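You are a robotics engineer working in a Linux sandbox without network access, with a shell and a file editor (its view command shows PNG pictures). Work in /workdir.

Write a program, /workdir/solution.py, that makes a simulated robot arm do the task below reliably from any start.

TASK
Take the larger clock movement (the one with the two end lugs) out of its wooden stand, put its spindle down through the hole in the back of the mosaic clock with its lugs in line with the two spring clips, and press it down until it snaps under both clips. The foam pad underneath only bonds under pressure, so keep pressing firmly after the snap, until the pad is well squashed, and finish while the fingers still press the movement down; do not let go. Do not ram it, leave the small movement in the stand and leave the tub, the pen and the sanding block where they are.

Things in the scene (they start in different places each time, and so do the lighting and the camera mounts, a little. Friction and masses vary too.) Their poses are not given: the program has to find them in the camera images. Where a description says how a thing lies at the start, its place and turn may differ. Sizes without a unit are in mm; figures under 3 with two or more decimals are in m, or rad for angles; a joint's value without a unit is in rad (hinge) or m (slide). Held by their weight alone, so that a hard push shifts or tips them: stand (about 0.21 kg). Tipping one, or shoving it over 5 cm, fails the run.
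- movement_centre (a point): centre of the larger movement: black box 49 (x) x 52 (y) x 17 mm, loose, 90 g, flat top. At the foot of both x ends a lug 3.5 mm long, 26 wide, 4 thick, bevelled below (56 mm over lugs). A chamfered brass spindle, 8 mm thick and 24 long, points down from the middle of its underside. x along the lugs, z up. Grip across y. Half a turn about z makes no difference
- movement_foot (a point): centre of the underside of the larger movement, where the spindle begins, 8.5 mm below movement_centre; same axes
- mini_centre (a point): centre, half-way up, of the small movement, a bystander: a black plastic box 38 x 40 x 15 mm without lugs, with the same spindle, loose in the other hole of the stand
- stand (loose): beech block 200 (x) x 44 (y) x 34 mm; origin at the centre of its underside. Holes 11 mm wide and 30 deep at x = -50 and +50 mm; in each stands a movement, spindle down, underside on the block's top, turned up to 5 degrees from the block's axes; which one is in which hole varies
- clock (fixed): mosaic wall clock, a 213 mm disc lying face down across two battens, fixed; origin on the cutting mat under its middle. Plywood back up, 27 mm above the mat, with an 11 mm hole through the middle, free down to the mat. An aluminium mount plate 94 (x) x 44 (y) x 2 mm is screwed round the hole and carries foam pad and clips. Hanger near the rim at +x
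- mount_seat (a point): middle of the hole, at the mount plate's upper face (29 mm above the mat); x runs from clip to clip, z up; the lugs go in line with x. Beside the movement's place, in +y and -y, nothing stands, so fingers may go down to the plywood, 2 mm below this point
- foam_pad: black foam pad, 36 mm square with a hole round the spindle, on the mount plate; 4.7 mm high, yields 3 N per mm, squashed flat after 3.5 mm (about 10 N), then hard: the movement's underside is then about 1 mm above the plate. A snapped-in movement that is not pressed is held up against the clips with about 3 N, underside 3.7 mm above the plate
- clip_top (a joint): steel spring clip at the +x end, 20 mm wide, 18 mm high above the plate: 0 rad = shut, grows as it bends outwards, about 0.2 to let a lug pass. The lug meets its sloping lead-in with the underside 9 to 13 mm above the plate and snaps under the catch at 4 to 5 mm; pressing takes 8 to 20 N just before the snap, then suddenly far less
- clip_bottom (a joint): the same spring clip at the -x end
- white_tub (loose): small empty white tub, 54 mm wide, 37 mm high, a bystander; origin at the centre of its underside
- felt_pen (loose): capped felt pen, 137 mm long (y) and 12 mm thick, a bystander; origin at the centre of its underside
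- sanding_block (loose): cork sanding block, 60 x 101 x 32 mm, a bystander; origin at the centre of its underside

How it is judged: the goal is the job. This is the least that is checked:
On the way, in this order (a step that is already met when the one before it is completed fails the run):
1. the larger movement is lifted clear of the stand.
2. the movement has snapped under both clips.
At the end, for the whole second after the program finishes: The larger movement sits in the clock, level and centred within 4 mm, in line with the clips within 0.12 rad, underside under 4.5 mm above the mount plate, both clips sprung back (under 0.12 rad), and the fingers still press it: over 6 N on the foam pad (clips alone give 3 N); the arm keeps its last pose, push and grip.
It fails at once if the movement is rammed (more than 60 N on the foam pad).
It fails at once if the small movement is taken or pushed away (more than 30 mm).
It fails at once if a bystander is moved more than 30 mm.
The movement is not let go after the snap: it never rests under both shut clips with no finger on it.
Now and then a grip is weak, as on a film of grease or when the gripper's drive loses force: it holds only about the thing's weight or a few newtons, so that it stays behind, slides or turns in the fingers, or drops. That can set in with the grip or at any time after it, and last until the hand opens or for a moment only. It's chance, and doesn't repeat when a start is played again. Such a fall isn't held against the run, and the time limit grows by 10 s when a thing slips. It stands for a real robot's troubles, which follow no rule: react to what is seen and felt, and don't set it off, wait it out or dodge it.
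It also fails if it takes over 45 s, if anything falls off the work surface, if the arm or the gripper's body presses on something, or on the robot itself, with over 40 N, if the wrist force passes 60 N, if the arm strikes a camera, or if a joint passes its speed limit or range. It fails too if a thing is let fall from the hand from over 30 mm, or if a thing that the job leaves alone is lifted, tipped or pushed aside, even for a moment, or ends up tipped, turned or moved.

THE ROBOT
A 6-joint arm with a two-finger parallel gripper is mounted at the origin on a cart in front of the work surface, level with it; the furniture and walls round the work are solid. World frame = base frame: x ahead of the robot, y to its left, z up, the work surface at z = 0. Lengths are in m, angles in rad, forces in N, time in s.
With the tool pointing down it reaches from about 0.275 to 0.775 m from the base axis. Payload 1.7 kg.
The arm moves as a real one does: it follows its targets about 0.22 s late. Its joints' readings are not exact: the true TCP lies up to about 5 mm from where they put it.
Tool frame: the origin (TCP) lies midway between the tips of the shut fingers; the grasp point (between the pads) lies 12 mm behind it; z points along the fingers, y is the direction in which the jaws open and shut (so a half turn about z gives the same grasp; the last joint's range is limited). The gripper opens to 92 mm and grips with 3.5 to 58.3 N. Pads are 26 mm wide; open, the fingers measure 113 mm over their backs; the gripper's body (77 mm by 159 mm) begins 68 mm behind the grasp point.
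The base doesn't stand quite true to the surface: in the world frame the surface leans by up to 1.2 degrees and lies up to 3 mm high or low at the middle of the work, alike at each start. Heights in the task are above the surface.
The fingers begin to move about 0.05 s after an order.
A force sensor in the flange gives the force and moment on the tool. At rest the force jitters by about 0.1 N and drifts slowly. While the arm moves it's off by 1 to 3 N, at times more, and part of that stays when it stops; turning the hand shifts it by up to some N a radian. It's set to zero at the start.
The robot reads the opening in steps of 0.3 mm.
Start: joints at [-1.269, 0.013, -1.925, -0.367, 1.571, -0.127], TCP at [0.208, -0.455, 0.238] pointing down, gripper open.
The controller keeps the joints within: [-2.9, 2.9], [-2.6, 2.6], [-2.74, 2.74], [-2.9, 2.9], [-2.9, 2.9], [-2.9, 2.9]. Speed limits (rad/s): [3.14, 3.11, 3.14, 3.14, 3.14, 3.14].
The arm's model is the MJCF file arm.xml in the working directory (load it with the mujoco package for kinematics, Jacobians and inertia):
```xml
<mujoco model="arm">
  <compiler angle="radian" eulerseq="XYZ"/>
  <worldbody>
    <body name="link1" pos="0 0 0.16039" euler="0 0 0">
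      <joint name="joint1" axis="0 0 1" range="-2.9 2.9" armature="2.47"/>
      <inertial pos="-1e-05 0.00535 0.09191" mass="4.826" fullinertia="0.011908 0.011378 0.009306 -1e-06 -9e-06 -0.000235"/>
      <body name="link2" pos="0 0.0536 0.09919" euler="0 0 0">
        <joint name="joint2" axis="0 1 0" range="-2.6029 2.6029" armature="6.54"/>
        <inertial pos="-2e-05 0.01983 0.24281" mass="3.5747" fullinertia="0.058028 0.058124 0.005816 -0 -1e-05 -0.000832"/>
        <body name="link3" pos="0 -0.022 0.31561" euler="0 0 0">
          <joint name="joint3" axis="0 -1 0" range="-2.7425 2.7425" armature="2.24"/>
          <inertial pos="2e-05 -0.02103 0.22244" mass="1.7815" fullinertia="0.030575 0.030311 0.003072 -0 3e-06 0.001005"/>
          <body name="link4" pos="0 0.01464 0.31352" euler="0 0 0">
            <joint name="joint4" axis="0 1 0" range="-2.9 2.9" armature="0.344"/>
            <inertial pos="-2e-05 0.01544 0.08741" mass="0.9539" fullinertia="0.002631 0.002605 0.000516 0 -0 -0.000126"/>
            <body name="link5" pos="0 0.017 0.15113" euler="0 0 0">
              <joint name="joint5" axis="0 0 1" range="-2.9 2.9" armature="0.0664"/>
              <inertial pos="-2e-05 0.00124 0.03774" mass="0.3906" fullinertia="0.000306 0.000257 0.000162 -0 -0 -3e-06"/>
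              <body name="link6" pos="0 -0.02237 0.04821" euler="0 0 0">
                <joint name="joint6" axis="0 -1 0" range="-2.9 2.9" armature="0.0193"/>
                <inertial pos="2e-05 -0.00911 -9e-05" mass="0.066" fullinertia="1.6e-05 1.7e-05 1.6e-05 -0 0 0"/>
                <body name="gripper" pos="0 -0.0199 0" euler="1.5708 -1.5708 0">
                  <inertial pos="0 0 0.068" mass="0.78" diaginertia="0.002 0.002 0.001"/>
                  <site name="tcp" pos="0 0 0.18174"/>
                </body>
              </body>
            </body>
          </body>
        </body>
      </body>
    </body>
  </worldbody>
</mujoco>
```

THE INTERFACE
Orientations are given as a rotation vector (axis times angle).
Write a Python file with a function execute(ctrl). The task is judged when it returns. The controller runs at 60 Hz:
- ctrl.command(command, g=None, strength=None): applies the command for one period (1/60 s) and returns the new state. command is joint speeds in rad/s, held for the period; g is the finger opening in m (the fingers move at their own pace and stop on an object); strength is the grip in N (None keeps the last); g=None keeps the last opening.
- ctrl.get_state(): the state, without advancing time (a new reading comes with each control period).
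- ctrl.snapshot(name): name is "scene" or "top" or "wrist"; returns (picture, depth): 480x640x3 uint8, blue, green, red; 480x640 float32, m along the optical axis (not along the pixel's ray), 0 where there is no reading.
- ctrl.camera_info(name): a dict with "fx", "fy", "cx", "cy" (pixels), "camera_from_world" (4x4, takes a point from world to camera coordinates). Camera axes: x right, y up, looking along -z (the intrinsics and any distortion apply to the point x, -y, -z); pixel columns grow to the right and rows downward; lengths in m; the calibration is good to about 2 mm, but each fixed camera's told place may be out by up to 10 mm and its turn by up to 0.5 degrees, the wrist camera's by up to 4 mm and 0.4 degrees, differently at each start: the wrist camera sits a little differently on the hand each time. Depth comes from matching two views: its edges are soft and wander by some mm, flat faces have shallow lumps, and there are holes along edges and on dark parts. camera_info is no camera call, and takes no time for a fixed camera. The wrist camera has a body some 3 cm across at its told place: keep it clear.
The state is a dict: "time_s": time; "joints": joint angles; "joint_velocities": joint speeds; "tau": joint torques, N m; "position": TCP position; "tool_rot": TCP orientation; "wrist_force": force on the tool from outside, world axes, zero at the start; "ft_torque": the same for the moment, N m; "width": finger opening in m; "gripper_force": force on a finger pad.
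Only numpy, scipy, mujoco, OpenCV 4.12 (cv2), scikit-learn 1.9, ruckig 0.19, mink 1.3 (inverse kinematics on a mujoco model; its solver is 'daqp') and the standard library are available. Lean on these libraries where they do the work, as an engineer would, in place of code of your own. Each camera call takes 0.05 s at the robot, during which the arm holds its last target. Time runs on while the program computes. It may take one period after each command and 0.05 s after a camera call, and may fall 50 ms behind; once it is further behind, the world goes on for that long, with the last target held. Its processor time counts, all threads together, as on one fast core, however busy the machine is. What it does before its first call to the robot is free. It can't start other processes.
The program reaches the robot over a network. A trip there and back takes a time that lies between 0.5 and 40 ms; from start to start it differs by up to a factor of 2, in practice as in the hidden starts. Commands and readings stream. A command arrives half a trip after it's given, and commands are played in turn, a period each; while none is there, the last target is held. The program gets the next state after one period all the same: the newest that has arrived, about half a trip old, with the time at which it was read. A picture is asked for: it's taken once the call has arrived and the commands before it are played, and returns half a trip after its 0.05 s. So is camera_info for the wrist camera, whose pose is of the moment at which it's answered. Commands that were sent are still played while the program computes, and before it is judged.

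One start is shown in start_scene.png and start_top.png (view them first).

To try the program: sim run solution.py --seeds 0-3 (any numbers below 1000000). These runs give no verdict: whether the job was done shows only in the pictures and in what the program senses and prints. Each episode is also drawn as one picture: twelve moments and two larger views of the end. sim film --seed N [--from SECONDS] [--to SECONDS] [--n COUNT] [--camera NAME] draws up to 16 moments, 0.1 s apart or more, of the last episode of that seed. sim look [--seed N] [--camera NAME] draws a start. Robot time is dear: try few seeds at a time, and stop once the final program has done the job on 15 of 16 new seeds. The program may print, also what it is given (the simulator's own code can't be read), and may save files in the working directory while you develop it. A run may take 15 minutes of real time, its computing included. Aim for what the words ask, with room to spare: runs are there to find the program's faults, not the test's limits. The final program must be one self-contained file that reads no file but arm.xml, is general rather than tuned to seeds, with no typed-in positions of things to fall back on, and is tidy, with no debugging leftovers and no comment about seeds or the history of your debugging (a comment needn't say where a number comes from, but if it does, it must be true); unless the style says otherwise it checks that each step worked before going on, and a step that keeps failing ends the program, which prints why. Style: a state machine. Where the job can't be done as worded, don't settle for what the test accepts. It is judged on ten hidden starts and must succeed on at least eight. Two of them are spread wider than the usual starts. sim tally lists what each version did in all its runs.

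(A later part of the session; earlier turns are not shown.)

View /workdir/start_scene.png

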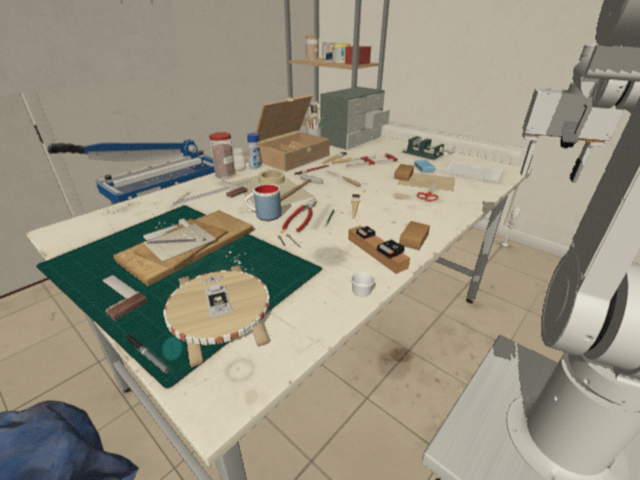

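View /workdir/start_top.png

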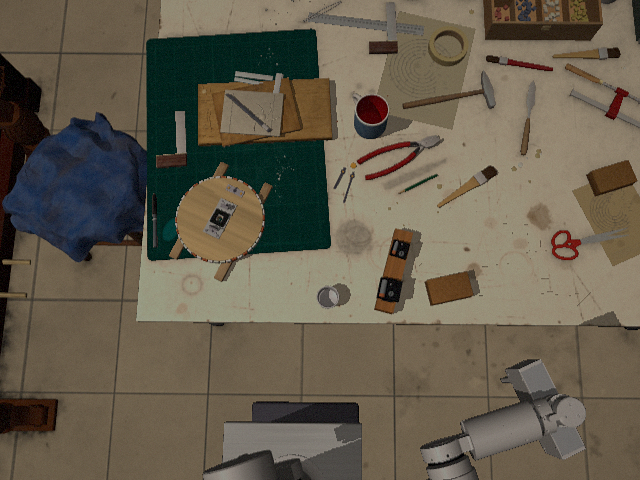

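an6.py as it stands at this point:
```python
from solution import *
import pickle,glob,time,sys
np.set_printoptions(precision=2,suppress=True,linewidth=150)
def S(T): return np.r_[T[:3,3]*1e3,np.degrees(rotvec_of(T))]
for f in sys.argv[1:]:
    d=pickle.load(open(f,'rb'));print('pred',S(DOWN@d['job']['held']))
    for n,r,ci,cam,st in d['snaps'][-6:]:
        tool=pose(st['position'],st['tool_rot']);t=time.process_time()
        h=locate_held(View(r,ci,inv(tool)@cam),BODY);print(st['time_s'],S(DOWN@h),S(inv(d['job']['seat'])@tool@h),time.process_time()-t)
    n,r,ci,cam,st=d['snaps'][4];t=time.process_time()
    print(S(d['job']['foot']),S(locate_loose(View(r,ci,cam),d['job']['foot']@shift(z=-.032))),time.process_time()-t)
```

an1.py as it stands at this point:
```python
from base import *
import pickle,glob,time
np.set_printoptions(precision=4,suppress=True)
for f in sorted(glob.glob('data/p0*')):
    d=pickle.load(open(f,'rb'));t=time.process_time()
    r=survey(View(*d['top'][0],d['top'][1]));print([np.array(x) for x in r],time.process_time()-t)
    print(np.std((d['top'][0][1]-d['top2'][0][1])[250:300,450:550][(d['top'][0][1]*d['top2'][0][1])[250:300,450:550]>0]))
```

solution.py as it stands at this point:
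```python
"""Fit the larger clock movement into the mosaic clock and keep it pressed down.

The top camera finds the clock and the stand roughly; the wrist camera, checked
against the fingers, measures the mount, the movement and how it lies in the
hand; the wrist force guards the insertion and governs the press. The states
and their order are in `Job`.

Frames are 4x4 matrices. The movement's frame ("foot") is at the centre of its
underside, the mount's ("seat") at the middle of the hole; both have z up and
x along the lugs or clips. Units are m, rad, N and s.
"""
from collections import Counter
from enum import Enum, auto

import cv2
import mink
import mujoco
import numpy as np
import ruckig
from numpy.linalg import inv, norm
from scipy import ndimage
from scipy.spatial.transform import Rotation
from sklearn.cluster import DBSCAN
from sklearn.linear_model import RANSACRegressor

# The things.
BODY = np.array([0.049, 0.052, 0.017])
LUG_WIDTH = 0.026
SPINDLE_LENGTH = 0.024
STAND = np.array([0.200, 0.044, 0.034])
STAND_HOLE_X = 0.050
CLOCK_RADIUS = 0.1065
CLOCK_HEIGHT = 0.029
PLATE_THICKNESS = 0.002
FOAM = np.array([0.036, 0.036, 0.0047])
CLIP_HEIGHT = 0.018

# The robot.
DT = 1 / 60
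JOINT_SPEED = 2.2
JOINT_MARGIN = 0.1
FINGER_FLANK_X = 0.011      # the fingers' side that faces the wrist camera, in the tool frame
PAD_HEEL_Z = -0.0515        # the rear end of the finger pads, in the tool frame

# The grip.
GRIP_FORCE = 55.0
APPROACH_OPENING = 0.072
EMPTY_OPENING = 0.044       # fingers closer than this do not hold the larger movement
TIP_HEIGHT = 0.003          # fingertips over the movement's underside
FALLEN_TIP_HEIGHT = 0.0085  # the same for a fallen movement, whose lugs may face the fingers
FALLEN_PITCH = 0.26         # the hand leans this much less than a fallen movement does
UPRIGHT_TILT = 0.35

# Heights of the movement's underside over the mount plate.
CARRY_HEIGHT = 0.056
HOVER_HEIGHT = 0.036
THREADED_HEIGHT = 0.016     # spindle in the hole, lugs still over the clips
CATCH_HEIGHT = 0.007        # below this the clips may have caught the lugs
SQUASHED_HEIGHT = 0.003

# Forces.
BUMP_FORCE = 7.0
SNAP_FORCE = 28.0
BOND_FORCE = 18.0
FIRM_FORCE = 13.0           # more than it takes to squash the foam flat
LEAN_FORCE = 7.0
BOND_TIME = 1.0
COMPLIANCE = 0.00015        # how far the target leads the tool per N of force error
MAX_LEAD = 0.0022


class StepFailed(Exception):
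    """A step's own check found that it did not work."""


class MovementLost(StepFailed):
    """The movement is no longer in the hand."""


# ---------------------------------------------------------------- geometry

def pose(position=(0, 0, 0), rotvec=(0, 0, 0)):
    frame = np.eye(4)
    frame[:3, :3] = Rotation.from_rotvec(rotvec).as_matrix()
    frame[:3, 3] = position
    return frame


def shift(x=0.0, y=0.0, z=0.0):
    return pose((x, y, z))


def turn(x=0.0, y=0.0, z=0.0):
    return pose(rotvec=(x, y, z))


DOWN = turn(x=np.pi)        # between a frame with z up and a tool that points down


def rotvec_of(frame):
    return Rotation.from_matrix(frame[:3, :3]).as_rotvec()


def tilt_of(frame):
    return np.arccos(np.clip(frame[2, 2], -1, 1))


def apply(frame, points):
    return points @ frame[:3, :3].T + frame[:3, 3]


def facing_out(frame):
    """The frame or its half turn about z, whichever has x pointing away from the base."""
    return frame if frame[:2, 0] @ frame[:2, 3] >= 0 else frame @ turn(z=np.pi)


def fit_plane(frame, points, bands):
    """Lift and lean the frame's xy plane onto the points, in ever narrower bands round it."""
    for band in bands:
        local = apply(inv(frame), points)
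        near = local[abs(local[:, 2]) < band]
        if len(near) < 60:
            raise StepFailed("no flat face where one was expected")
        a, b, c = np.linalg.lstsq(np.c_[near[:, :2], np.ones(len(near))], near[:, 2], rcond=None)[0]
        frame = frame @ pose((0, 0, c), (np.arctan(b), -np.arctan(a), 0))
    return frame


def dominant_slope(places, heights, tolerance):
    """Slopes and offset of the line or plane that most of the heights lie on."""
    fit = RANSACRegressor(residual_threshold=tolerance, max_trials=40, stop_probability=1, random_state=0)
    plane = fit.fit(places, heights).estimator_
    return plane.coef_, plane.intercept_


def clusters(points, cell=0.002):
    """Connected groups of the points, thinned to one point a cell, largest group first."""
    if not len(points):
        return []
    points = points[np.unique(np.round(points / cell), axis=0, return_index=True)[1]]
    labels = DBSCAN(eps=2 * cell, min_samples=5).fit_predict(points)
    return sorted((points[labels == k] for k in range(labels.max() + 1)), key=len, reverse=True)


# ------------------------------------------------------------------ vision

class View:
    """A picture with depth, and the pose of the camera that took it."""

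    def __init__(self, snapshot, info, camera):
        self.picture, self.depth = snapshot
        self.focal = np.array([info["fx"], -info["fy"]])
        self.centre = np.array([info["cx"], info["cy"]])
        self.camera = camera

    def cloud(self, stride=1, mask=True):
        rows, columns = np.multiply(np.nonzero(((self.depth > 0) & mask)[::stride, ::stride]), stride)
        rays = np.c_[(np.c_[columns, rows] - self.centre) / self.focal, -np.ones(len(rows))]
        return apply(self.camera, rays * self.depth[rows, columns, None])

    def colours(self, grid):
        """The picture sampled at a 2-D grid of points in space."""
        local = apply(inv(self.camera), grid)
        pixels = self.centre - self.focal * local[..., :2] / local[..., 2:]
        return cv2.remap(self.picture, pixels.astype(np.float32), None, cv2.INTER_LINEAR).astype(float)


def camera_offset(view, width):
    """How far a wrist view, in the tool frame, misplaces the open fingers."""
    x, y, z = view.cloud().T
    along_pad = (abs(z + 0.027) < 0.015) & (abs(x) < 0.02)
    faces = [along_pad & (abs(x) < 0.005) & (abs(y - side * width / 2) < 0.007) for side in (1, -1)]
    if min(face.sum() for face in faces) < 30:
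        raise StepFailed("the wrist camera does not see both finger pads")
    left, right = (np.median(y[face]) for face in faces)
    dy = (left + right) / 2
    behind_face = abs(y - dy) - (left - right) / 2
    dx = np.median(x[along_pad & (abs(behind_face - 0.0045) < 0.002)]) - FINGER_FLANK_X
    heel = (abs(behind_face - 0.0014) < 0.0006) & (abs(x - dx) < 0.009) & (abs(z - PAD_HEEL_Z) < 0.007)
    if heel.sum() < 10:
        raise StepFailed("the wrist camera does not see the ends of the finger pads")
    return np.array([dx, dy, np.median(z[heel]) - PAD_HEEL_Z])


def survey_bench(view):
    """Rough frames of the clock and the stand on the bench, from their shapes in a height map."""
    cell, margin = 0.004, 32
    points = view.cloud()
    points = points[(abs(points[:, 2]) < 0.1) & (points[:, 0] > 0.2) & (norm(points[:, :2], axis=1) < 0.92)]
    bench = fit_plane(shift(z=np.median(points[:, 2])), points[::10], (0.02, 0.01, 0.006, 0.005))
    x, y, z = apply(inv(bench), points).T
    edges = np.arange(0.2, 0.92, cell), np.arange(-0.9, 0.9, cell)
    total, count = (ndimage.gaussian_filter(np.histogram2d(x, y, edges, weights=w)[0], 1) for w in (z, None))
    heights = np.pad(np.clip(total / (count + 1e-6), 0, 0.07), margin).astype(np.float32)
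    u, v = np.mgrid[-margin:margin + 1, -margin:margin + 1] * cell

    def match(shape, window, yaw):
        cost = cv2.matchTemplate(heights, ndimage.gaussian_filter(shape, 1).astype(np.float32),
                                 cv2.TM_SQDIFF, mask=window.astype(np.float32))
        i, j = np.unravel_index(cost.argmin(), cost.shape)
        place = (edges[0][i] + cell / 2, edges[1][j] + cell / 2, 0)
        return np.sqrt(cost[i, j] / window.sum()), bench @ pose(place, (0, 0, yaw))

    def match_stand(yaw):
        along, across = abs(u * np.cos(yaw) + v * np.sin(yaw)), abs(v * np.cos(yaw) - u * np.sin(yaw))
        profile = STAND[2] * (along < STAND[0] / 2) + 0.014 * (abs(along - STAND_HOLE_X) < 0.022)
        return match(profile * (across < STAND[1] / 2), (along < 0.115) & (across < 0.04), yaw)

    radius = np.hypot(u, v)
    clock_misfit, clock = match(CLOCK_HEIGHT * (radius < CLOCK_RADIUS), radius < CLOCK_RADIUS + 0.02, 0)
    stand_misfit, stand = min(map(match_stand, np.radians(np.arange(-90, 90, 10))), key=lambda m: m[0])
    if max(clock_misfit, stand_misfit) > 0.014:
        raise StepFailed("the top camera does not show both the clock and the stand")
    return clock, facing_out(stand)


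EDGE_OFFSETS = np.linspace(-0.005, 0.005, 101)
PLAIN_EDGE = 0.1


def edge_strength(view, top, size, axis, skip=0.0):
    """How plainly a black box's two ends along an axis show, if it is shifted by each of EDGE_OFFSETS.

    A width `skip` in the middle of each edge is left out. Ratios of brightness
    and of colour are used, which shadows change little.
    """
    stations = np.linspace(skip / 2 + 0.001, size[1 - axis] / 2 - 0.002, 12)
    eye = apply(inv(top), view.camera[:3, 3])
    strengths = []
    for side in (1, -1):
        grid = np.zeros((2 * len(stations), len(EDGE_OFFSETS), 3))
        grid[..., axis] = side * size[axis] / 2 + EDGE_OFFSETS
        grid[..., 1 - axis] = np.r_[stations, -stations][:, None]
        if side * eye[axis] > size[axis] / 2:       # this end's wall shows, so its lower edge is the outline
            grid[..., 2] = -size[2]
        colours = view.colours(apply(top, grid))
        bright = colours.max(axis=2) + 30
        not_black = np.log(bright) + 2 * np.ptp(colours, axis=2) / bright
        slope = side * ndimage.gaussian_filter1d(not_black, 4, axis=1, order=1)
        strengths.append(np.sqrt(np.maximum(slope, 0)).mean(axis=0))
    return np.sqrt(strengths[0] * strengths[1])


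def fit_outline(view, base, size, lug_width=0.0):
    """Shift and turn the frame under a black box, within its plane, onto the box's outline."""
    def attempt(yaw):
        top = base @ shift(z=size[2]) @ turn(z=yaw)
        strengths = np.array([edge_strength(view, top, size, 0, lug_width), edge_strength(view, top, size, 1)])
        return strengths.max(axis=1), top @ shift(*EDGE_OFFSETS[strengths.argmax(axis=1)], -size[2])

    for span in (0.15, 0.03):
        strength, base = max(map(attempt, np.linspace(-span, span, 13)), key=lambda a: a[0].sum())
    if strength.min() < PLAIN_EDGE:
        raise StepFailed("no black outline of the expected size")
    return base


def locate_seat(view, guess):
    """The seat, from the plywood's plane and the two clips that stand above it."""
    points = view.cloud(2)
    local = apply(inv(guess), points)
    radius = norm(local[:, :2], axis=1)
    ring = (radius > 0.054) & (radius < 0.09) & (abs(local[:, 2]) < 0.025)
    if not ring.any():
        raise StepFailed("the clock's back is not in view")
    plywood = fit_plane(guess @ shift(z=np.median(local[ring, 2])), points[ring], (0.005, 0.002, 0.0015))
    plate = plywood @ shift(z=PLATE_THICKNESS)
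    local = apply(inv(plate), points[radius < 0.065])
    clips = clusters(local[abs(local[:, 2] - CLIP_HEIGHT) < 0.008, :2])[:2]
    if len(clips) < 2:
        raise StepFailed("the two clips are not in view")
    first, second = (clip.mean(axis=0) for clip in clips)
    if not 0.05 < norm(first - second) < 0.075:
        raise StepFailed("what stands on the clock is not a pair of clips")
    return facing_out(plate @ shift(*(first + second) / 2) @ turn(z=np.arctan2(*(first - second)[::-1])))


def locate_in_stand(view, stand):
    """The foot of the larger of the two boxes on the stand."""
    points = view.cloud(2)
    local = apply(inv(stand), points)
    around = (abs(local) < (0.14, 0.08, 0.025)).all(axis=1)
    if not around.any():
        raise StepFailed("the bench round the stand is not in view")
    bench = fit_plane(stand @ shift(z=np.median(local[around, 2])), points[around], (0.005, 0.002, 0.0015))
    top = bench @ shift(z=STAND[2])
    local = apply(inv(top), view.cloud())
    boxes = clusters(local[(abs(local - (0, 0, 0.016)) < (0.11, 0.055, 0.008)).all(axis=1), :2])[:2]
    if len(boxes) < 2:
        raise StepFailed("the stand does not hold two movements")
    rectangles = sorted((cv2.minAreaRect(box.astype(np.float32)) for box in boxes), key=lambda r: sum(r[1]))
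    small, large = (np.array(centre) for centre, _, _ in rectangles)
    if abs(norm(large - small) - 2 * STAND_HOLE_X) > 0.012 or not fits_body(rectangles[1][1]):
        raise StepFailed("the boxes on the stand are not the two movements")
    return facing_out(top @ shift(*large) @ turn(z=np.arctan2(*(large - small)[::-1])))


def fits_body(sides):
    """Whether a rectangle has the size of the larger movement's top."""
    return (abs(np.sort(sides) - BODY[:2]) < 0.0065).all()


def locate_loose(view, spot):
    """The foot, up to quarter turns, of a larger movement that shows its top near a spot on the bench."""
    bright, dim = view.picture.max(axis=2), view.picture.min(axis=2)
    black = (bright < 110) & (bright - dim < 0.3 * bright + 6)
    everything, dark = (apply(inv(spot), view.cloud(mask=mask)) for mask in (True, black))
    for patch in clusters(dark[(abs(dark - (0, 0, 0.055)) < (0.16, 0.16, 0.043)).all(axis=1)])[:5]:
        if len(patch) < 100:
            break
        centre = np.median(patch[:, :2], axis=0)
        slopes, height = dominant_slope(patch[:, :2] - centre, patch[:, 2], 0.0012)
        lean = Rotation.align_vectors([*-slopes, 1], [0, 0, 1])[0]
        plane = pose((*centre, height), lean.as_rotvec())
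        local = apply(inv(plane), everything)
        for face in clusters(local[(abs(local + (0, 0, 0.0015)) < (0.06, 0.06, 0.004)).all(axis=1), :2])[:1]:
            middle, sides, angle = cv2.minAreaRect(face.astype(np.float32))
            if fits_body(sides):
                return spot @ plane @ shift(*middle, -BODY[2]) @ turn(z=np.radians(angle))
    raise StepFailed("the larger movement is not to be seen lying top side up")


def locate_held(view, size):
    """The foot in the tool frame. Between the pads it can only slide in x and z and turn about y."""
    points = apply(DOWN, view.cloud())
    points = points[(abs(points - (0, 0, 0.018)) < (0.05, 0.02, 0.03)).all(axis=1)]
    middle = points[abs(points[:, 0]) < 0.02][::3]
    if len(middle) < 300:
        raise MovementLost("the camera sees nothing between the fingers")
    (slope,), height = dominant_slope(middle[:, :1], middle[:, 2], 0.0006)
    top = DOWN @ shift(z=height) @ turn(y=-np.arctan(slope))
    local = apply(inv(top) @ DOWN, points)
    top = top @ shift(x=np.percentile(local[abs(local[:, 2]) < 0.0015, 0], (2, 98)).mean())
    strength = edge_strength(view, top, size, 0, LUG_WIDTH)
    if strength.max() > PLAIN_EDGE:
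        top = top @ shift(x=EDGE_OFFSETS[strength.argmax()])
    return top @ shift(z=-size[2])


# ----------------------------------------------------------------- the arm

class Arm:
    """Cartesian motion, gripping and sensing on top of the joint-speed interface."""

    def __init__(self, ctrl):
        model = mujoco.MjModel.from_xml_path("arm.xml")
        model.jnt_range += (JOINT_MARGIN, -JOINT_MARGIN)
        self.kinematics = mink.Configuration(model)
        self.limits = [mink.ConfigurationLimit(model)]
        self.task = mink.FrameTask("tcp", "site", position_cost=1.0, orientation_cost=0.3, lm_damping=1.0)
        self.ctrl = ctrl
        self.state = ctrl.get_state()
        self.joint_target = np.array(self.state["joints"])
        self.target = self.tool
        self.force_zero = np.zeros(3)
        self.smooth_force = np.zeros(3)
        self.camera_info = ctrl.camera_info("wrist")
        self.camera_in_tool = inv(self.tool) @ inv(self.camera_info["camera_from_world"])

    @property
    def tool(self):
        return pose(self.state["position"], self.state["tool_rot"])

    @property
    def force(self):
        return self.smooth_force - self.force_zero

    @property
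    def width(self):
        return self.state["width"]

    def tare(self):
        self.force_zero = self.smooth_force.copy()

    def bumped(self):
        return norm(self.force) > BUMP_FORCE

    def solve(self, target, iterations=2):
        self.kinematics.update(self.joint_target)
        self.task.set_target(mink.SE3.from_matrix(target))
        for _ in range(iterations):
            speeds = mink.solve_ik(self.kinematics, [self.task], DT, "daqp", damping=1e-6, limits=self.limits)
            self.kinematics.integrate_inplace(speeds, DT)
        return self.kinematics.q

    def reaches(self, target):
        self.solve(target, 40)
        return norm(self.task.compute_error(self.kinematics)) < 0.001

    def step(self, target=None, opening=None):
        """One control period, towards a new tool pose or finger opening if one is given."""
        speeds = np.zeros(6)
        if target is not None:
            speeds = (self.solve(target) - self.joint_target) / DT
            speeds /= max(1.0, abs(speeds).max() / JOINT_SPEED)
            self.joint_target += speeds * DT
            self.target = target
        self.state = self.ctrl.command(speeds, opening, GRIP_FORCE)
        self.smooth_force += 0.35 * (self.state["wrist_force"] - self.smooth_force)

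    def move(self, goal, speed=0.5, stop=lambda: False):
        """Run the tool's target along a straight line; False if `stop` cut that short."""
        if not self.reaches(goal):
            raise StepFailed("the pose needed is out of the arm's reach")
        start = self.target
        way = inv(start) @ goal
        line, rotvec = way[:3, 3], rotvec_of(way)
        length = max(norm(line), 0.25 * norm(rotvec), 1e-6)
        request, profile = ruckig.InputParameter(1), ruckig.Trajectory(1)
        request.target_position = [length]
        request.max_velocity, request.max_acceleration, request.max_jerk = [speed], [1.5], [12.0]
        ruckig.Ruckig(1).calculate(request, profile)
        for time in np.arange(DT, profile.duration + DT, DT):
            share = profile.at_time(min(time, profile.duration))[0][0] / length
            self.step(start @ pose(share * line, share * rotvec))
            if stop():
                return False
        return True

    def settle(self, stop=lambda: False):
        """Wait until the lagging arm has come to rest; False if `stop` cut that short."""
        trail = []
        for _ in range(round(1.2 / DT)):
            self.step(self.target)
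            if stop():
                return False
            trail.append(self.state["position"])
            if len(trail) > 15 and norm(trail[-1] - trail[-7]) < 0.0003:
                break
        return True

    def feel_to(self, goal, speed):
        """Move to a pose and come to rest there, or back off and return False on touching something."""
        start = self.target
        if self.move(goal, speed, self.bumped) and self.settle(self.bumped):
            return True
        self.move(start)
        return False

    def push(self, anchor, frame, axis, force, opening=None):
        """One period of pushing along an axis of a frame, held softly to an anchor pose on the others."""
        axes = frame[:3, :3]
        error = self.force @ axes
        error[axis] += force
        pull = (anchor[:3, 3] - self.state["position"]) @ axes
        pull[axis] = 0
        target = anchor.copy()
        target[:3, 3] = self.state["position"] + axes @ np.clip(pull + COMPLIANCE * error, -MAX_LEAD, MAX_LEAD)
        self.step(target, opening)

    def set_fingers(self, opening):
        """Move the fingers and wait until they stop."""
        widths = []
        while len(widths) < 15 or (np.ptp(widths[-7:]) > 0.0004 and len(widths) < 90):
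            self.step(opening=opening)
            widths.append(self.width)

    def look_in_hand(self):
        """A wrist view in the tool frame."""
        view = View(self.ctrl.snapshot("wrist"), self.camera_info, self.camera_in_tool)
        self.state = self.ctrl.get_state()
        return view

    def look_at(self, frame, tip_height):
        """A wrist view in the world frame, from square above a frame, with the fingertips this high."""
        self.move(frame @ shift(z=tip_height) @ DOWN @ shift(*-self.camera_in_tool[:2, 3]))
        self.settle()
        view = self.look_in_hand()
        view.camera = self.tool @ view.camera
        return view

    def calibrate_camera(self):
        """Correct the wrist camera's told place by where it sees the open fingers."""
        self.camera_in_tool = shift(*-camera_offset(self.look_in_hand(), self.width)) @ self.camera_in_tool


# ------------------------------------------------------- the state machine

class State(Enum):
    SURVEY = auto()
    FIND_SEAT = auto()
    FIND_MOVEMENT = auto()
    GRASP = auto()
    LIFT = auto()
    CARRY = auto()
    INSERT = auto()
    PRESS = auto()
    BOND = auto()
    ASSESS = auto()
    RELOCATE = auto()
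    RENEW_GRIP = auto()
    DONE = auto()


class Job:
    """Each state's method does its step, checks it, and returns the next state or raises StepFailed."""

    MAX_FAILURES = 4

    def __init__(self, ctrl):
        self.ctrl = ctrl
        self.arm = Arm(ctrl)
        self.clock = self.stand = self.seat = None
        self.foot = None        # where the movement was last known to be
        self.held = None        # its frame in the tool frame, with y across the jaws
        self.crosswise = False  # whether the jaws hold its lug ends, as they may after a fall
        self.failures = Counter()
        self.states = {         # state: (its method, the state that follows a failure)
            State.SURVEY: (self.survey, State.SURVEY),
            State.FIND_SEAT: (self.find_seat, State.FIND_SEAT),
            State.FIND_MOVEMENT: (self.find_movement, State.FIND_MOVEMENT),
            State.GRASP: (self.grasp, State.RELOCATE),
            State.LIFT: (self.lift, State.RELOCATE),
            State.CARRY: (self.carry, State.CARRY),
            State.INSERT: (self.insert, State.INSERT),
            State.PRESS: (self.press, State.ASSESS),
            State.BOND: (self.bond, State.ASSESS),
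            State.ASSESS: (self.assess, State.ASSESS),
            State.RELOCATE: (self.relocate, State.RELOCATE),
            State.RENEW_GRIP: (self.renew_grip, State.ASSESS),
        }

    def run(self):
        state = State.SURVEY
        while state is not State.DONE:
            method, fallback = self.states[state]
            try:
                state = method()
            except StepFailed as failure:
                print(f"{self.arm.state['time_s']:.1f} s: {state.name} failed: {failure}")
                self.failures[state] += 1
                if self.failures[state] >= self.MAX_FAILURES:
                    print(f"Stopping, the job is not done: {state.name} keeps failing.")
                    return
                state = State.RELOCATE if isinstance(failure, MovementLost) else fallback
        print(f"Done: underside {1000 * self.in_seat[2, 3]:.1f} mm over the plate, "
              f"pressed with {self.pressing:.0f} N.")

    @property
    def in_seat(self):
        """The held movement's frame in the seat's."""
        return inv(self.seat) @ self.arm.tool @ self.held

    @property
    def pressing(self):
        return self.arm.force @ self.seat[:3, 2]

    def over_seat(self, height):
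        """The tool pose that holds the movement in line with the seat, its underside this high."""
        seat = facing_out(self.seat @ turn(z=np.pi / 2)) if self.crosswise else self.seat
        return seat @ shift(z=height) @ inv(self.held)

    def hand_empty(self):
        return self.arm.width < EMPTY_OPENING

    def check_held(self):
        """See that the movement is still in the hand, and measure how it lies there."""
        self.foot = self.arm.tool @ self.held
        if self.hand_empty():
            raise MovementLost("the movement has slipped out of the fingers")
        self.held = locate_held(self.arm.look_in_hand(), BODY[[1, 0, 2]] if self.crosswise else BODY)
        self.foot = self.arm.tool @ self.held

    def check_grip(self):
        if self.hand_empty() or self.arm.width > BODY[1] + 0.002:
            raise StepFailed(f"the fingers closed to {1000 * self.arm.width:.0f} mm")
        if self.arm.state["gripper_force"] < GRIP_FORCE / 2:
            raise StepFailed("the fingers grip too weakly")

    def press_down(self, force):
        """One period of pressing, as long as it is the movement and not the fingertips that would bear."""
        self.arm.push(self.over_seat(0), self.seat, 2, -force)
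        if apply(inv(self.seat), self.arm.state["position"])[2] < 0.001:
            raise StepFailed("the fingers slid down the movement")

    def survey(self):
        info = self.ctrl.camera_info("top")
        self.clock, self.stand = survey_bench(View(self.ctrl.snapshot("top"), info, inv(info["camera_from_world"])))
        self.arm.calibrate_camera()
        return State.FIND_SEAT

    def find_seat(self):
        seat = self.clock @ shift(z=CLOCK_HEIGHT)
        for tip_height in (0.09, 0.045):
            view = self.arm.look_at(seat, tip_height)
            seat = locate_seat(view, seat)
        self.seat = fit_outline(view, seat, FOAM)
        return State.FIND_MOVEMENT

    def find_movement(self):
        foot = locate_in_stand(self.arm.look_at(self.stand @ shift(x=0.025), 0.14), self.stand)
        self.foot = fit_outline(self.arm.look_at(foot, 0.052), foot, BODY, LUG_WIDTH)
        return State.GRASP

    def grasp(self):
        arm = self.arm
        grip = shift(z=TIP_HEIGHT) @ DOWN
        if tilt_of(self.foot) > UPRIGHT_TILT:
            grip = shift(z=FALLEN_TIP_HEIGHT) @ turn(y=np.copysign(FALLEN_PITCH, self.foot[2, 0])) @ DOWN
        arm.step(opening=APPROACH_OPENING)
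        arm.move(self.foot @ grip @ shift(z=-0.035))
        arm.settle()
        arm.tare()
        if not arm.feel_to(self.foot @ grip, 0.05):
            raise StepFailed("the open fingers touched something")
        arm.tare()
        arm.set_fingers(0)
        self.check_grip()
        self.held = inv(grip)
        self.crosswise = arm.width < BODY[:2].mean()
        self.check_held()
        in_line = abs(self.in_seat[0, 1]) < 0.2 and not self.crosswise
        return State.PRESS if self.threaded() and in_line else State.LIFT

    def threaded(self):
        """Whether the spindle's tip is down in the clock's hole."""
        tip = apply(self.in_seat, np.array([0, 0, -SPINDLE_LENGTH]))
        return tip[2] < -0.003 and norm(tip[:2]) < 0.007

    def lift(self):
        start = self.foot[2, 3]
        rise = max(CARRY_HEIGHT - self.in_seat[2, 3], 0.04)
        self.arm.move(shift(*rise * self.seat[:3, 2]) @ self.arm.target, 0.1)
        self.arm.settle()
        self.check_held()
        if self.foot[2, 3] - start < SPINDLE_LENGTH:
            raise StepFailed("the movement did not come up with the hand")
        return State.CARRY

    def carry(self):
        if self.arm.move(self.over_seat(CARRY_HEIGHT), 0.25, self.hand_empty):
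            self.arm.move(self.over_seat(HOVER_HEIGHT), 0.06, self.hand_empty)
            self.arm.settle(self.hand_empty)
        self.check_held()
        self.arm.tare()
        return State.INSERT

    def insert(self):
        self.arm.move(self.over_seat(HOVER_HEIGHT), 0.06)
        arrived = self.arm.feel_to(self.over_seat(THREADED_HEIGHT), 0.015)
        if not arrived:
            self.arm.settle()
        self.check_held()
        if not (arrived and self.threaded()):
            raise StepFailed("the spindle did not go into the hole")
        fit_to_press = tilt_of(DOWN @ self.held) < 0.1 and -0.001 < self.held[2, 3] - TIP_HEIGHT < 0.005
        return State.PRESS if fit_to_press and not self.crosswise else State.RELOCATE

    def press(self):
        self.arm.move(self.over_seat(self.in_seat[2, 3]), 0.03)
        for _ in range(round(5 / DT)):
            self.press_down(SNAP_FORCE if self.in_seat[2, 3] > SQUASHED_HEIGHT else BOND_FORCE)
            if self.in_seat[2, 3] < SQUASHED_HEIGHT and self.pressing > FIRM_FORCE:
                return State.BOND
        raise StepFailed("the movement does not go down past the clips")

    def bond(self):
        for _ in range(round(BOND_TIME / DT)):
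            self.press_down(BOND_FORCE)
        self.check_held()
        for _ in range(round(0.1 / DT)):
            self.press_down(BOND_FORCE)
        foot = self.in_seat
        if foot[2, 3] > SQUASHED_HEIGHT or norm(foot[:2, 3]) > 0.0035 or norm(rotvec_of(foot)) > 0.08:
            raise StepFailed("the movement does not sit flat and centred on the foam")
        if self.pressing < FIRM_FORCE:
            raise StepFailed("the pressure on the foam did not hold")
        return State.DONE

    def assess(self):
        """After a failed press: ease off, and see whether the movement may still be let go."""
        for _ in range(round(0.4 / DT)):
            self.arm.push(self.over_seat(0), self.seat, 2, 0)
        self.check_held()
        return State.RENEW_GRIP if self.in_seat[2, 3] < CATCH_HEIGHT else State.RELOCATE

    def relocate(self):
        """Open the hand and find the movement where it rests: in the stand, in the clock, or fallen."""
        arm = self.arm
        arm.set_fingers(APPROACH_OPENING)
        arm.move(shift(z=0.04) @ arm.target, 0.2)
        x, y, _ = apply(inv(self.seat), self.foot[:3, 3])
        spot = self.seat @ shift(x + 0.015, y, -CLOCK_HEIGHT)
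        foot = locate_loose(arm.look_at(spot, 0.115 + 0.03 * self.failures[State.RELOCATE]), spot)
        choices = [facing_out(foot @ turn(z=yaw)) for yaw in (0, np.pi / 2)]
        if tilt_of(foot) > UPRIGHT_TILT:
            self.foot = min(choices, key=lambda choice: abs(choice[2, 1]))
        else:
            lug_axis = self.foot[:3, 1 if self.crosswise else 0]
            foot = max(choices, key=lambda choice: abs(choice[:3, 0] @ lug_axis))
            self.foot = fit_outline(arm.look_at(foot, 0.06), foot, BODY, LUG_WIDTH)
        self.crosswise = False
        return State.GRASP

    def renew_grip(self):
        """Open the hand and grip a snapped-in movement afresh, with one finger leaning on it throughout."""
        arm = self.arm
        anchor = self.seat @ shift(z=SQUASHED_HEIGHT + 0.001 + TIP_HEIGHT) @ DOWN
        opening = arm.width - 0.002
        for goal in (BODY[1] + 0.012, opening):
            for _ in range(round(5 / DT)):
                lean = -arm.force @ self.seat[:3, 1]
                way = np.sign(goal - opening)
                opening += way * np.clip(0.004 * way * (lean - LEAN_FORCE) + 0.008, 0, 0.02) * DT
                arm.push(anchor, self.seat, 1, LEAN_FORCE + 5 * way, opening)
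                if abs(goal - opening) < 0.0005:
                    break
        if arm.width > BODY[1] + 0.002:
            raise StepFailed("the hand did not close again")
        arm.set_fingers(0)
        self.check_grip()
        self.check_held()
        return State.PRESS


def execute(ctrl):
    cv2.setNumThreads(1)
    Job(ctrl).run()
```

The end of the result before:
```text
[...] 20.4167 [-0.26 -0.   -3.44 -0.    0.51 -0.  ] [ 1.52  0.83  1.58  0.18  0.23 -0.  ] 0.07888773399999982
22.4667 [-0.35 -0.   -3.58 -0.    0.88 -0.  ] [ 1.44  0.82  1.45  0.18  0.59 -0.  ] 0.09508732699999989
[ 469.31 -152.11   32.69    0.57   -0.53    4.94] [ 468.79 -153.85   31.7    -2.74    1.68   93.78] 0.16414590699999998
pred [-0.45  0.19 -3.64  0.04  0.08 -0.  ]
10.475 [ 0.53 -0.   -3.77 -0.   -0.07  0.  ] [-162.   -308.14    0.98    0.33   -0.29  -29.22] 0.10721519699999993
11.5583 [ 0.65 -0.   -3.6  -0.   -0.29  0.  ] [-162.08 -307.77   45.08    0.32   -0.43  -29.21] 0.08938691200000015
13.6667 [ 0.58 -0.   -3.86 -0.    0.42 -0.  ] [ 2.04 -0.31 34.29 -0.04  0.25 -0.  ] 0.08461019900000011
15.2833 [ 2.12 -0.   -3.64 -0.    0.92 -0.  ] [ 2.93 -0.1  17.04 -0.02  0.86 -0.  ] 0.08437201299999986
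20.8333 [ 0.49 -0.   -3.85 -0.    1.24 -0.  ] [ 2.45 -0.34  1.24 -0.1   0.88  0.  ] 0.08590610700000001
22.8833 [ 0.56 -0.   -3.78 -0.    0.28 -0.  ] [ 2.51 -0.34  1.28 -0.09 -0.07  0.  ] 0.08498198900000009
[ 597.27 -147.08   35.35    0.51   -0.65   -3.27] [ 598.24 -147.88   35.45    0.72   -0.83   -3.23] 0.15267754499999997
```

```bash
cd /workdir; python3 - <<'E'
s=open('solution.py').read()
s=s.replace("""        slope = side * ndimage""","""        inside = np.median(not_black[:, side * EDGE_OFFSETS < -0.003])
        not_black = np.minimum(not_black, inside + 1)       # mutes edges in the background
        slope = side * ndimage""")
open('solution.py','w').write(s)
s=s.replace("    return np.sqrt(strengths[0]","    if DBG: print('   ',axis,[(round(float(EDGE_OFFSETS[x.argmax()])*1e3,2),round(float(x.max()),2)) for x in strengths],top[0,3]*1e3)\n    return np.sqrt(strengths[0]")
open('dbg.py','w').write(s+'''
import pickle,glob
np.set_printoptions(precision=2,suppress=True,linewidth=150)
def S(T): return np.r_[T[:3,3]*1e3,np.degrees(rotvec_of(T))]
DBG=1
for f in sorted(glob.glob('data/r_*')):
    d=pickle.load(open(f,'rb'));print('pred',S(DOWN@d['job']['held']))
    n,r,ci,cam,st=d['snaps'][5]
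    for a in(0,1): edge_strength(View(r,ci,cam),d['job']['foot']@shift(z=.017),BODY,a,LUG_WIDTH*(1-a))
    n,r,ci,cam,st=d['snaps'][3]
    for a in(0,1): edge_strength(View(r,ci,cam),d['job']['seat']@shift(z=.0047),FOAM,a)
    n,r,ci,cam,st=d['snaps'][6]
    for a in(0,1): edge_strength(View(r,ci,cam),d['job']['foot']@shift(z=.017),BODY,a,LUG_WIDTH*(1-a))
    for n,r,ci,cam,st in d['snaps'][-6:]:
        tool=pose(st['position'],st['tool_rot'])
        h=locate_held(View(r,ci,inv(tool)@cam),BODY);print(st['time_s'],S(DOWN@h))
''')
E
python3 dbg.py
```

```text
pred [-0.68  0.33 -3.74  0.05  0.11  0.  ]
    0 [(-0.7, 0.31), (0.5, 0.32)] 469.16296628585997
    1 [(-1.0, 0.27), (0.6, 0.33)] 469.16296628585997
    0 [(-0.4, 0.3), (0.3, 0.32)] 619.173317805951
    1 [(-0.4, 0.3), (0.3, 0.31)] 619.173317805951
    0 [(-0.3, 0.31), (1.8, 0.21)] 469.16296628585997
    1 [(-1.8, 0.29), (-0.1, 0.31)] 469.16296628585997
    0 [(-1.7, 0.3), (0.3, 0.24)] 0.9771199208368517
10.1083 [ 0.73 -0.   -3.57 -0.    0.83 -0.  ]
    0 [(-1.5, 0.31), (0.3, 0.24)] 0.9291581469397322
11.1917 [-0.17 -0.   -3.6  -0.    1.01 -0.  ]
    0 [(-1.6, 0.28), (0.3, 0.22)] 0.8123194728748778
13.2417 [ 0.71 -0.   -3.58 -0.    0.34 -0.  ]
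    0 [(-1.3, 0.3), (0.6, 0.21)] 0.5824215412269464
14.8583 [ 0.36 -0.   -3.55 -0.    0.75 -0.  ]
    0 [(2.6, 0.32), (4.4, 0.33)] -3.308114872722796
20.4167 [-0.26 -0.   -3.44 -0.    0.51 -0.  ]
    0 [(-3.3, 0.31), (-1.5, 0.25)] 2.6080324954113387
22.4667 [-0.25 -0.   -3.58 -0.    0.88 -0.  ]
pred [-0.45  0.19 -3.64  0.04  0.08 -0.  ]
    0 [(-0.4, 0.29), (0.6, 0.28)] 597.0776510101631
    1 [(-1.1, 0.25), (0.2, 0.29)] 597.0776510101631
    0 [(-0.1, 0.24), (0.1, 0.26)] 609.0611458235169
    1 [(0.0, 0.21), (0.0, 0.24)] 609.0611458235169
    0 [(0.1, 0.29), (2.2, 0.28)] 597.0776510101631
    1 [(-2.4, 0.28), (-0.4, 0.28)] 597.0776510101631
    0 [(-1.6, 0.3), (0.5, 0.26)] 1.2062809689047267
10.475 [ 1.23 -0.   -3.77 -0.   -0.07  0.  ]
    0 [(-1.4, 0.29), (0.6, 0.28)] 1.1629785876174628
11.5583 [ 1.25 -0.   -3.6  -0.   -0.29  0.  ]
    0 [(-1.7, 0.26), (0.3, 0.3)] 1.5005891658296744
13.6667 [ 1.38 -0.   -3.87 -0.    0.42 -0.  ]
    0 [(-1.6, 0.26), (0.5, 0.28)] 1.594322526609039
15.2833 [ 2.02 -0.   -3.64 -0.    0.92 -0.  ]
    0 [(-4.0, 0.31), (-2.4, 0.26)] 4.062961947755473
20.8333 [ 0.49 -0.   -3.85 -0.    1.24 -0.  ]
    0 [(2.0, 0.29), (3.7, 0.26)] -2.2540802762806456
22.8833 [ 0.56 -0.   -3.78 -0.    0.28 -0.  ]
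```

```bash
cd /workdir; python3 - <<'E'
s=open('solution.py').read()
def rep(a,b):
    global s
    assert s.count(a)==1,a
    s=s.replace(a,b)
rep('''def edge_strength(view, top, size, axis, skip=0.0):
    """How plainly a black box's two ends along an axis show, if it is shifted by each of EDGE_OFFSETS.
''','''def find_edges(view, top, size, axis, skip=0.0):
    """How plainly a black box's + and - ends along an axis show, and how far each is from its place.
''')
rep('''    return np.sqrt(strengths[0] * strengths[1])
''','''    pair = ndimage.gaussian_filter1d(strengths, 7, axis=1).prod(axis=0).argmax()
    strengths = np.where(abs(EDGE_OFFSETS - EDGE_OFFSETS[pair]) < 0.002, strengths, 0)
    return np.sqrt(strengths.max(axis=1).prod()), EDGE_OFFSETS[strengths.argmax(axis=1)]
''')
rep('''        strengths = np.array([edge_strength(view, top, size, 0, lug_width), edge_strength(view, top, size, 1)])
        return strengths.max(axis=1), top @ shift(*EDGE_OFFSETS[strengths.argmax(axis=1)], -size[2])
''','''        strengths, offsets = zip(find_edges(view, top, size, 0, lug_width), find_edges(view, top, size, 1))
        return strengths, top @ shift(*np.mean(offsets, axis=1), -size[2])
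''')
rep("strength, base = max(map(attempt, np.linspace(-span, span, 13)), key=lambda a: a[0].sum())\n    if strength.min()","strengths, base = max(map(attempt, np.linspace(-span, span, 13)), key=lambda a: sum(a[0]))\n    if min(strengths)")
rep('''    top = top @ shift(x=np.percentile(local[abs(local[:, 2]) < 0.0015, 0], (2, 98)).mean())
    strength = edge_strength(view, top, size, 0, LUG_WIDTH)
    if strength.max() > PLAIN_EDGE:
        top = top @ shift(x=EDGE_OFFSETS[strength.argmax()])
    return top @ shift(z=-size[2])
''','''    beside_clips = (abs(local[:, 2]) < 0.002) & (abs(local[:, 1]) > LUG_WIDTH / 2)
    if beside_clips.sum() < 100:
        raise MovementLost("what lies between the fingers is not the movement's top")
    top = top @ shift(x=np.percentile(local[beside_clips, 0], (2, 98)).mean())
    strength, (near_edge, _) = find_edges(view, top, size, 0, LUG_WIDTH)
    return top @ shift(x=near_edge if strength > PLAIN_EDGE else 0, z=-size[2])
''')
rep("max_trials=40","max_trials=30")
open('solution.py','w').write(s)
E
OMP_NUM_THREADS=1 OPENBLAS_NUM_THREADS=1 python3 an6.py data/r_*
cat >> rec.py <<'E'
def S(T): return np.r_[T[:3,3]*1e3,np.degrees(rotvec_of(T))].round(1)
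def _wrap(n):
    f=getattr(Job,n)
    def g(self):
        self.ctrl.phase=n; self.ctrl.t0=self.arm.state['time_s']
        try: return f(self)
        finally:
            if n not in('survey','find_seat','find_movement'):
                print(f"  {self.arm.state['time_s']:.1f} {n}",*(('foot',S(self.foot)) if n=='relocate' or self.held is None else ('held',S(DOWN@self.held)[[0,2,4]],'in_seat',S(self.in_seat))),'F',self.arm.force.round(1),'w',round(self.arm.width*1e3,1))
    setattr(Job,n,g)
for _s in list(State)[:-1]: _wrap(_s.name.lower())
E
cat solution.py rec.py > dev.py; sim run dev.py --seeds 2-5
```

```text
pred [-0.68  0.33 -3.74  0.05  0.11  0.  ]
10.1083 [-1.13 -0.   -3.68 -0.    1.72 -0.  ] [  -1.   -323.7     2.59   -0.3     1.84   32.44] 0.1430317339999998
11.1917 [-0.95 -0.   -3.58 -0.    1.01 -0.  ] [  -1.58 -323.2    46.32   -0.07    1.3    32.47] 0.09890133200000006
13.2417 [-0.83 -0.   -3.57 -0.    0.34 -0.  ] [ 0.22  0.18 34.07  0.04  0.27 -0.01] 0.08282906999999984
14.8583 [-0.94 -0.   -3.53 -0.    0.75 -0.  ] [ 0.03  0.22 17.22  0.03  0.7   0.  ] 0.08257370200000014
20.4167 [-0.85 -0.   -3.44 -0.    0.51 -0.  ] [ 0.93  0.83  1.58  0.18  0.23 -0.  ] 0.08455676300000015
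22.4667 [-0.78 -0.   -3.33 -0.   -0.37  0.  ] [ 1.01  0.82  1.7   0.18 -0.66 -0.  ] 0.0829630680000002
[ 469.31 -152.11   32.69    0.57   -0.53    4.94] [ 468.79 -153.85   31.7    -2.74    1.68   93.78] 0.1608111929999998
pred [-0.45  0.19 -3.64  0.04  0.08 -0.  ]
10.475 [-0.37 -0.   -3.77 -0.   -0.07  0.  ] [-162.78 -307.7     0.98    0.33   -0.29  -29.22] 0.09303200299999981
11.5583 [-0.15 -0.   -3.61 -0.   -0.29  0.  ] [-162.78 -307.38   45.08    0.32   -0.43  -29.21] 0.07931592700000012
13.6667 [-0.32 -0.   -3.86 -0.    0.42 -0.  ] [ 1.14 -0.31 34.29 -0.04  0.25 -0.  ] 0.08180916000000016
15.2833 [-0.19 -0.   -3.6  -0.    0.92 -0.  ] [ 0.61 -0.1  17.08 -0.02  0.86 -0.  ] 0.076804718
20.8333 [-0.26 -0.   -3.85 -0.   -0.33  0.  ] [ 1.7  -0.34  1.24 -0.1  -0.69  0.  ] 0.08445433500000021
22.8833 [-0.39 -0.   -3.66 -0.    0.74 -0.  ] [ 1.55 -0.34  1.39 -0.09  0.39  0.  ] 0.08521179099999987
[ 597.27 -147.08   35.35    0.51   -0.65   -3.27] [ 598.24 -148.14   34.41   -3.1     4.58   86.34] 0.14452120599999985
seed 2: stopped at 55.00 s: out of time (55.0 s, 1.21 s of it while the program computed)
  peaks (forces smoothed over 0.04 s; joint_speed as a share of its limit): {'wrist_N': 8.97, 'joint_speed': 0.39}
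  printed:
      10.5 grasp held [-1.2 -4.1  0.9] in_seat [   8.1 -320.8   -0.6   -0.1    0.9    2.6] F [-0.4  0.   1.4] w 51.5
      11.7 lift held [-1.1 -3.7  1. ] in_seat [   7.3 -320.6   54.8   -0.1    1.2    2.6] F [-0.2 -0.2 -1.4] w 51.5
      14.2 carry held [ -1.9 -10.3   3.5] in_seat [ 0.4  0.4 31.   0.1  2.4 -0. ] F [0. 0. 0.] w 51.2
      16.3 insert held [ -1.8 -10.2   3.1] in_seat [ 0.4  0.2 16.8  0.  -0.4 -0. ] F [-0.1  0.   0.4] w 51.2
      19.4 relocate foot [588.4 134.2  43.5  -6.5   0.6 -23.5] F [-0.   0.1  0.8] w 72.1
      22.2 grasp held [-1.2 -2.6  3.3] in_seat [-0.2 -1.6 10.4 -6.5  3.1  0.1] F [-0.3  0.5  0.8] w 52.1
      28.4 press held [-1.2 -2.6  3.3] in_seat [-0.8 -1.5  9.4  0.  -0.1 -0. ] F [-7.3 -3.5 -0.3] w 52.1
    28.4 s: PRESS failed: the movement does not go down past the clips
      28.9 assess held [-1.  -2.8 -0. ] in_seat [-0.7 -1.4  9.2  0.  -3.4 -0. ] F [-7.1 -3.6  0.2] w 52.1
      32.2 relocate foot [589.1 134.6  44.6  -0.5  -3.3 -23.6] F [-0.3  0.5 -0.2] w 72.1
      35.0 grasp held [-1.6 -4.1  2.3] in_seat [-0.2 -1.  10.   0.1 -0.5  0.1] F [-0.3 -0.6  0.8] w 51.5
      40.2 press held [-1.6 -4.1  2.3] in_seat [ 0.7  0.4  2.4  0.1 -0.2 -0. ] F [-5.7 -0.7  6.1] w 51.5
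    40.2 s: PRESS failed: the movement does not go down past the clips
      40.7 assess held [-1.5 -4.1  1.7] in_seat [ 0.7  0.4  2.4  0.1 -0.7 -0. ] F [-3.5 -0.1  6.4] w 51.5
      46.0 renew_grip held [-1.5 -4.2  1.8] in_seat [ 0.   2.   2.5 -0.1  1.6 -0.2] F [-1.6 -3.7  5.2] w 51.5
      51.5 press held [-1.5 -4.2  1.8] in_seat [ 1.   0.1  2.7  0.1 -0.2 -0.1] F [-2.5  1.   5. ] w 51.5
    51.5 s: PRESS failed: the movement does not go down past the clips
      51.9 assess held [-1.3 -4.4  0.1] in_seat [ 1.   0.   2.4  0.1 -1.9 -0.1] F [0.1 1.8 5.1] w 51.5
      55.0 renew_grip held [-1.3 -4.4  0.1] in_seat [-0.8  1.8  2.2 -0.2 -0.1  0.1] F [-0.8 -3.4  5.6] w 51.5
    data/r_18947712396.pkl
seed 3: ran (55.42 s, 1.15 s of it while the program computed)
  peaks (forces smoothed over 0.04 s; joint_speed as a share of its limit): {'wrist_N': 15.24, 'joint_speed': 0.39}
  printed:
      9.6 grasp held [-0.6 -4.4  0.4] in_seat [-101.1 -216.1    1.8    0.6    0.1  -18.4] F [-0.4 -0.1  1.4] w 51.5
      10.8 lift held [-0.7 -4.6  0.4] in_seat [-101.8 -214.9   54.2    0.6    0.3  -18.3] F [ 0.5  0.  -2. ] w 51.5
      13.1 carry held [-1.  -6.5  1.5] in_seat [ 0.4 -0.1 35.2 -0.   1.  -0. ] F [0. 0. 0.] w 51.5
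      15.2 insert held [-1.1 -6.4  2.8] in_seat [ 0.4 -0.1 16.8 -0.   1.3 -0. ] F [-0.2 -0.2 -0. ] w 51.5
      20.5 press held [-1.1 -6.4  2.8] in_seat [ 0.4  0.1  2.2 -0.  -0.2  0. ] F [-4.4 -0.5  8.6] w 51.5
    20.5 s: PRESS failed: the movement does not go down past the clips
      21.0 assess held [-1.  -6.3  2.1] in_seat [ 0.4  0.1  2.3  0.  -0.9  0. ] F [-1.1 -0.1  8.4] w 51.5
      26.4 renew_grip held [-0.8 -6.7 -0. ] in_seat [ 0.3  0.1  1.6 -0.1 -0.3 -0.1] F [-0.1 -1.7  9.1] w 51.5
      31.6 press held [-0.8 -6.7 -0. ] in_seat [ 0.4  0.1  1.6 -0.1 -0.3 -0.1] F [-2.7 -2.5  9.1] w 51.5
    31.6 s: PRESS failed: the movement does not go down past the clips
      32.0 assess held [-0.9 -6.6  1.8] in_seat [ 0.3  0.1  1.6 -0.1  1.7 -0.1] F [ 0.2 -2.1  9.4] w 51.5
      37.4 renew_grip held [-0.8 -6.4  0.6] in_seat [ 0.4  0.1  1.8 -0.1  0.5 -0.1] F [-1.8 -2.2  9.5] w 51.5
      42.7 press held [-0.8 -6.4  0.6] in_seat [ 0.5  0.1  2.2 -0.1 -0.2 -0.1] F [-4.2 -2.2  7.8] w 51.5
    42.7 s: PRESS failed: the movement does not go down past the clips
      43.1 assess held [-0.9 -6.5  1.7] in_seat [ 0.3  0.1  2.1 -0.1  0.9 -0.1] F [-0.7 -1.7  7.7] w 51.5
      48.5 renew_grip held [-0.8 -6.2  1.9] in_seat [ 0.4  0.1  2.1 -0.1  1.6 -0.1] F [ 0.  -1.2  8.9] w 51.5
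      53.9 press held [-0.8 -6.2  1.9] in_seat [ 0.7  0.2  2.2 -0.  -0.2 -0.1] F [-3.  -1.1  8. ] w 51.5
    53.9 s: PRESS failed: the movement does not go down past the clips
    Stopping, the job is not done: PRESS keeps failing.
    data/r_18921958135.pkl
seed 4: stopped at 45.00 s: out of time (45.0 s, 0.79 s of it while the program computed)
  peaks (forces smoothed over 0.04 s; joint_speed as a share of its limit): {'wrist_N': 16.55, 'joint_speed': 0.38}
  printed:
      10.3 grasp held [-0.6 -4.1  0.5] in_seat [ 124.  -439.8    0.8   -0.1    0.5   10.8] F [-0.5  0.8  1. ] w 51.5
      11.5 lift held [-0.3 -4.  -1.3] in_seat [ 123.7 -439.2   54.5    0.1   -1.1   10.8] F [-0.1  0.7 -1.5] w 51.5
      14.6 carry held [-0.4 -4.  -0.5] in_seat [ 0.5  0.3 37.3  0.1  0.7 -0. ] F [0. 0. 0.] w 51.5
      16.6 insert held [-0.4 -4.   0.5] in_seat [ 0.3  0.2 16.7  0.   0.9 -0. ] F [-0.3 -0.2 -0. ] w 51.5
      21.9 press held [-0.4 -4.   0.5] in_seat [ 0.3  0.3  2.   0.1 -0.2  0. ] F [-4.3 -0.3  7.5] w 51.5
    21.9 s: PRESS failed: the movement does not go down past the clips
      22.3 assess held [-0.3 -3.8 -0.4] in_seat [ 0.4  0.3  2.1  0.1 -1.   0. ] F [-2.4  0.2  7.5] w 51.5
      27.7 renew_grip held [-0.5 -4.2  1.3] in_seat [ 0.1  0.4  2.  -0.2  1.1 -0. ] F [-1.3 -3.7  6.5] w 51.5
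      33.1 press held [-0.5 -4.2  1.3] in_seat [ 0.3  0.6  1.8  0.2 -0.1  0. ] F [-4.2  0.1  7.3] w 51.5
    33.1 s: PRESS failed: the movement does not go down past the clips
      33.5 assess held [-0.5 -4.2  0.1] in_seat [ 0.3  0.6  1.8  0.1 -1.3  0. ] F [-3.1  0.2  7.3] w 51.5
      42.7 renew_grip held [-0.5 -4.2  0.1] in_seat [-0.1  6.5  3.  -0.1  0.  -0. ] F [-2.4 -9.5  6.1] w 62.1
    42.7 s: RENEW_GRIP failed: the hand did not close again
      43.1 assess held [-0.4 -4.   0.2] in_seat [-0.1  6.4  3.3 -0.1  0.1  0.1] F [-2.1 -9.   6. ] w 62.1
      43.9 renew_grip held [-0.4 -4.   0.2] in_seat [-0.4  6.   3.2 -0.2  0.1  0.1] F [-1.  -8.1  4. ] w 60.8
    43.9 s: RENEW_GRIP failed: the hand did not close again
      44.4 assess held [-0.3 -3.7 -0.1] in_seat [-0.2  5.8  3.3 -0.1 -0.2  0.1] F [-1.7 -8.3  4.8] w 60.5
      45.0 renew_grip held [-0.3 -3.7 -0.1] in_seat [ 0.   6.8  4.1 -0.  -0.1 -0. ] F [-3.  -3.9 -0.2] w 62.7
    data/r_18910931772.pkl
seed 5: ran (45.74 s, 0.78 s of it while the program computed)
  peaks (forces smoothed over 0.04 s; joint_speed as a share of its limit): {'wrist_N': 15.74, 'joint_speed': 0.38}
  printed:
      10.3 grasp held [-0.9 -3.6  0.1] in_seat [ -89.2 -430.2    0.1   -0.1    0.1   -8.1] F [-0.3  0.   1.2] w 51.8
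      11.5 lift held [-0.9 -3.3  0.7] in_seat [ -90.  -429.5   54.7    0.     0.9   -8.1] F [-0.   0.1 -1.4] w 51.8
      14.5 carry held [-1.  -3.4  0.8] in_seat [ 0.6  0.2 37.3  0.1  0.  -0. ] F [0. 0. 0.] w 51.8
      16.4 insert held [-1.1 -3.4  2.2] in_seat [ 0.3  0.1 16.7  0.   1.3 -0. ] F [ 0.  -0.2  0.1] w 51.8
      21.8 press held [-1.1 -3.4  2.2] in_seat [-0.   0.3  2.4  0.1 -0.2  0. ] F [-6.  -0.5  9.2] w 51.8
    21.8 s: PRESS failed: the movement does not go down past the clips
      22.2 assess held [-1.  -3.4  1.4] in_seat [-0.   0.2  2.3  0.1 -1.   0. ] F [-4.   0.   9.3] w 51.8
      31.6 renew_grip held [-1.  -3.4  1.4] in_seat [-0.4  7.9  4.3 -0.   1.3 -0.1] F [-3.3 -9.3  4.7] w 62.7
    31.6 s: RENEW_GRIP failed: the hand did not close again
      32.1 assess held [-0.7 -2.4  0.9] in_seat [-0.4  6.7  4.3  0.1 -0.2  0. ] F [-0.1 -0.3  0.8] w 62.7
      37.3 renew_grip held [-0.7 -2.4  0.9] in_seat [-0.4  8.   5.6 -0.   0.8 -0. ] F [-4.9 -7.7 -1.9] w 62.4
    37.3 s: RENEW_GRIP failed: the hand did not close again
      37.7 assess held [-0.7 -3.9  2.3] in_seat [-0.4  7.2  4.   0.1  1.5  0.1] F [-1.2 -3.7 -0.8] w 61.2
      41.1 renew_grip held [-0.7 -3.9  2.3] in_seat [-0.3  6.7  3.8 -0.1  2.2 -0. ] F [-4.8 -8.   4.4] w 60.2
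    41.1 s: RENEW_GRIP failed: the hand did not close again
      41.5 assess held [-1.7 -4.4  2.6] in_seat [-0.4  4.1  4.1  0.1  0.4 -0. ] F [-0.4  0.4  0.9] w 59.6
      44.3 renew_grip held [-1.7 -4.4  2.6] in_seat [-1.5  4.9  3.2 -0.2  2.6 -0. ] F [-4.3 -6.6  6.2] w 58.3
    44.3 s: RENEW_GRIP failed: the hand did not close again
    Stopping, the job is not done: RENEW_GRIP keeps failing.
    data/r_18914492599.pkl
seed 2 drawn, picture: /workdir/pics/film_11_2.png
seed 3 drawn, picture: /workdir/pics/film_11_3.png
seed 4 drawn, picture: /workdir/pics/film_11_4.png
seed 5 drawn, picture: /workdir/pics/film_11_5.png
4 run
```

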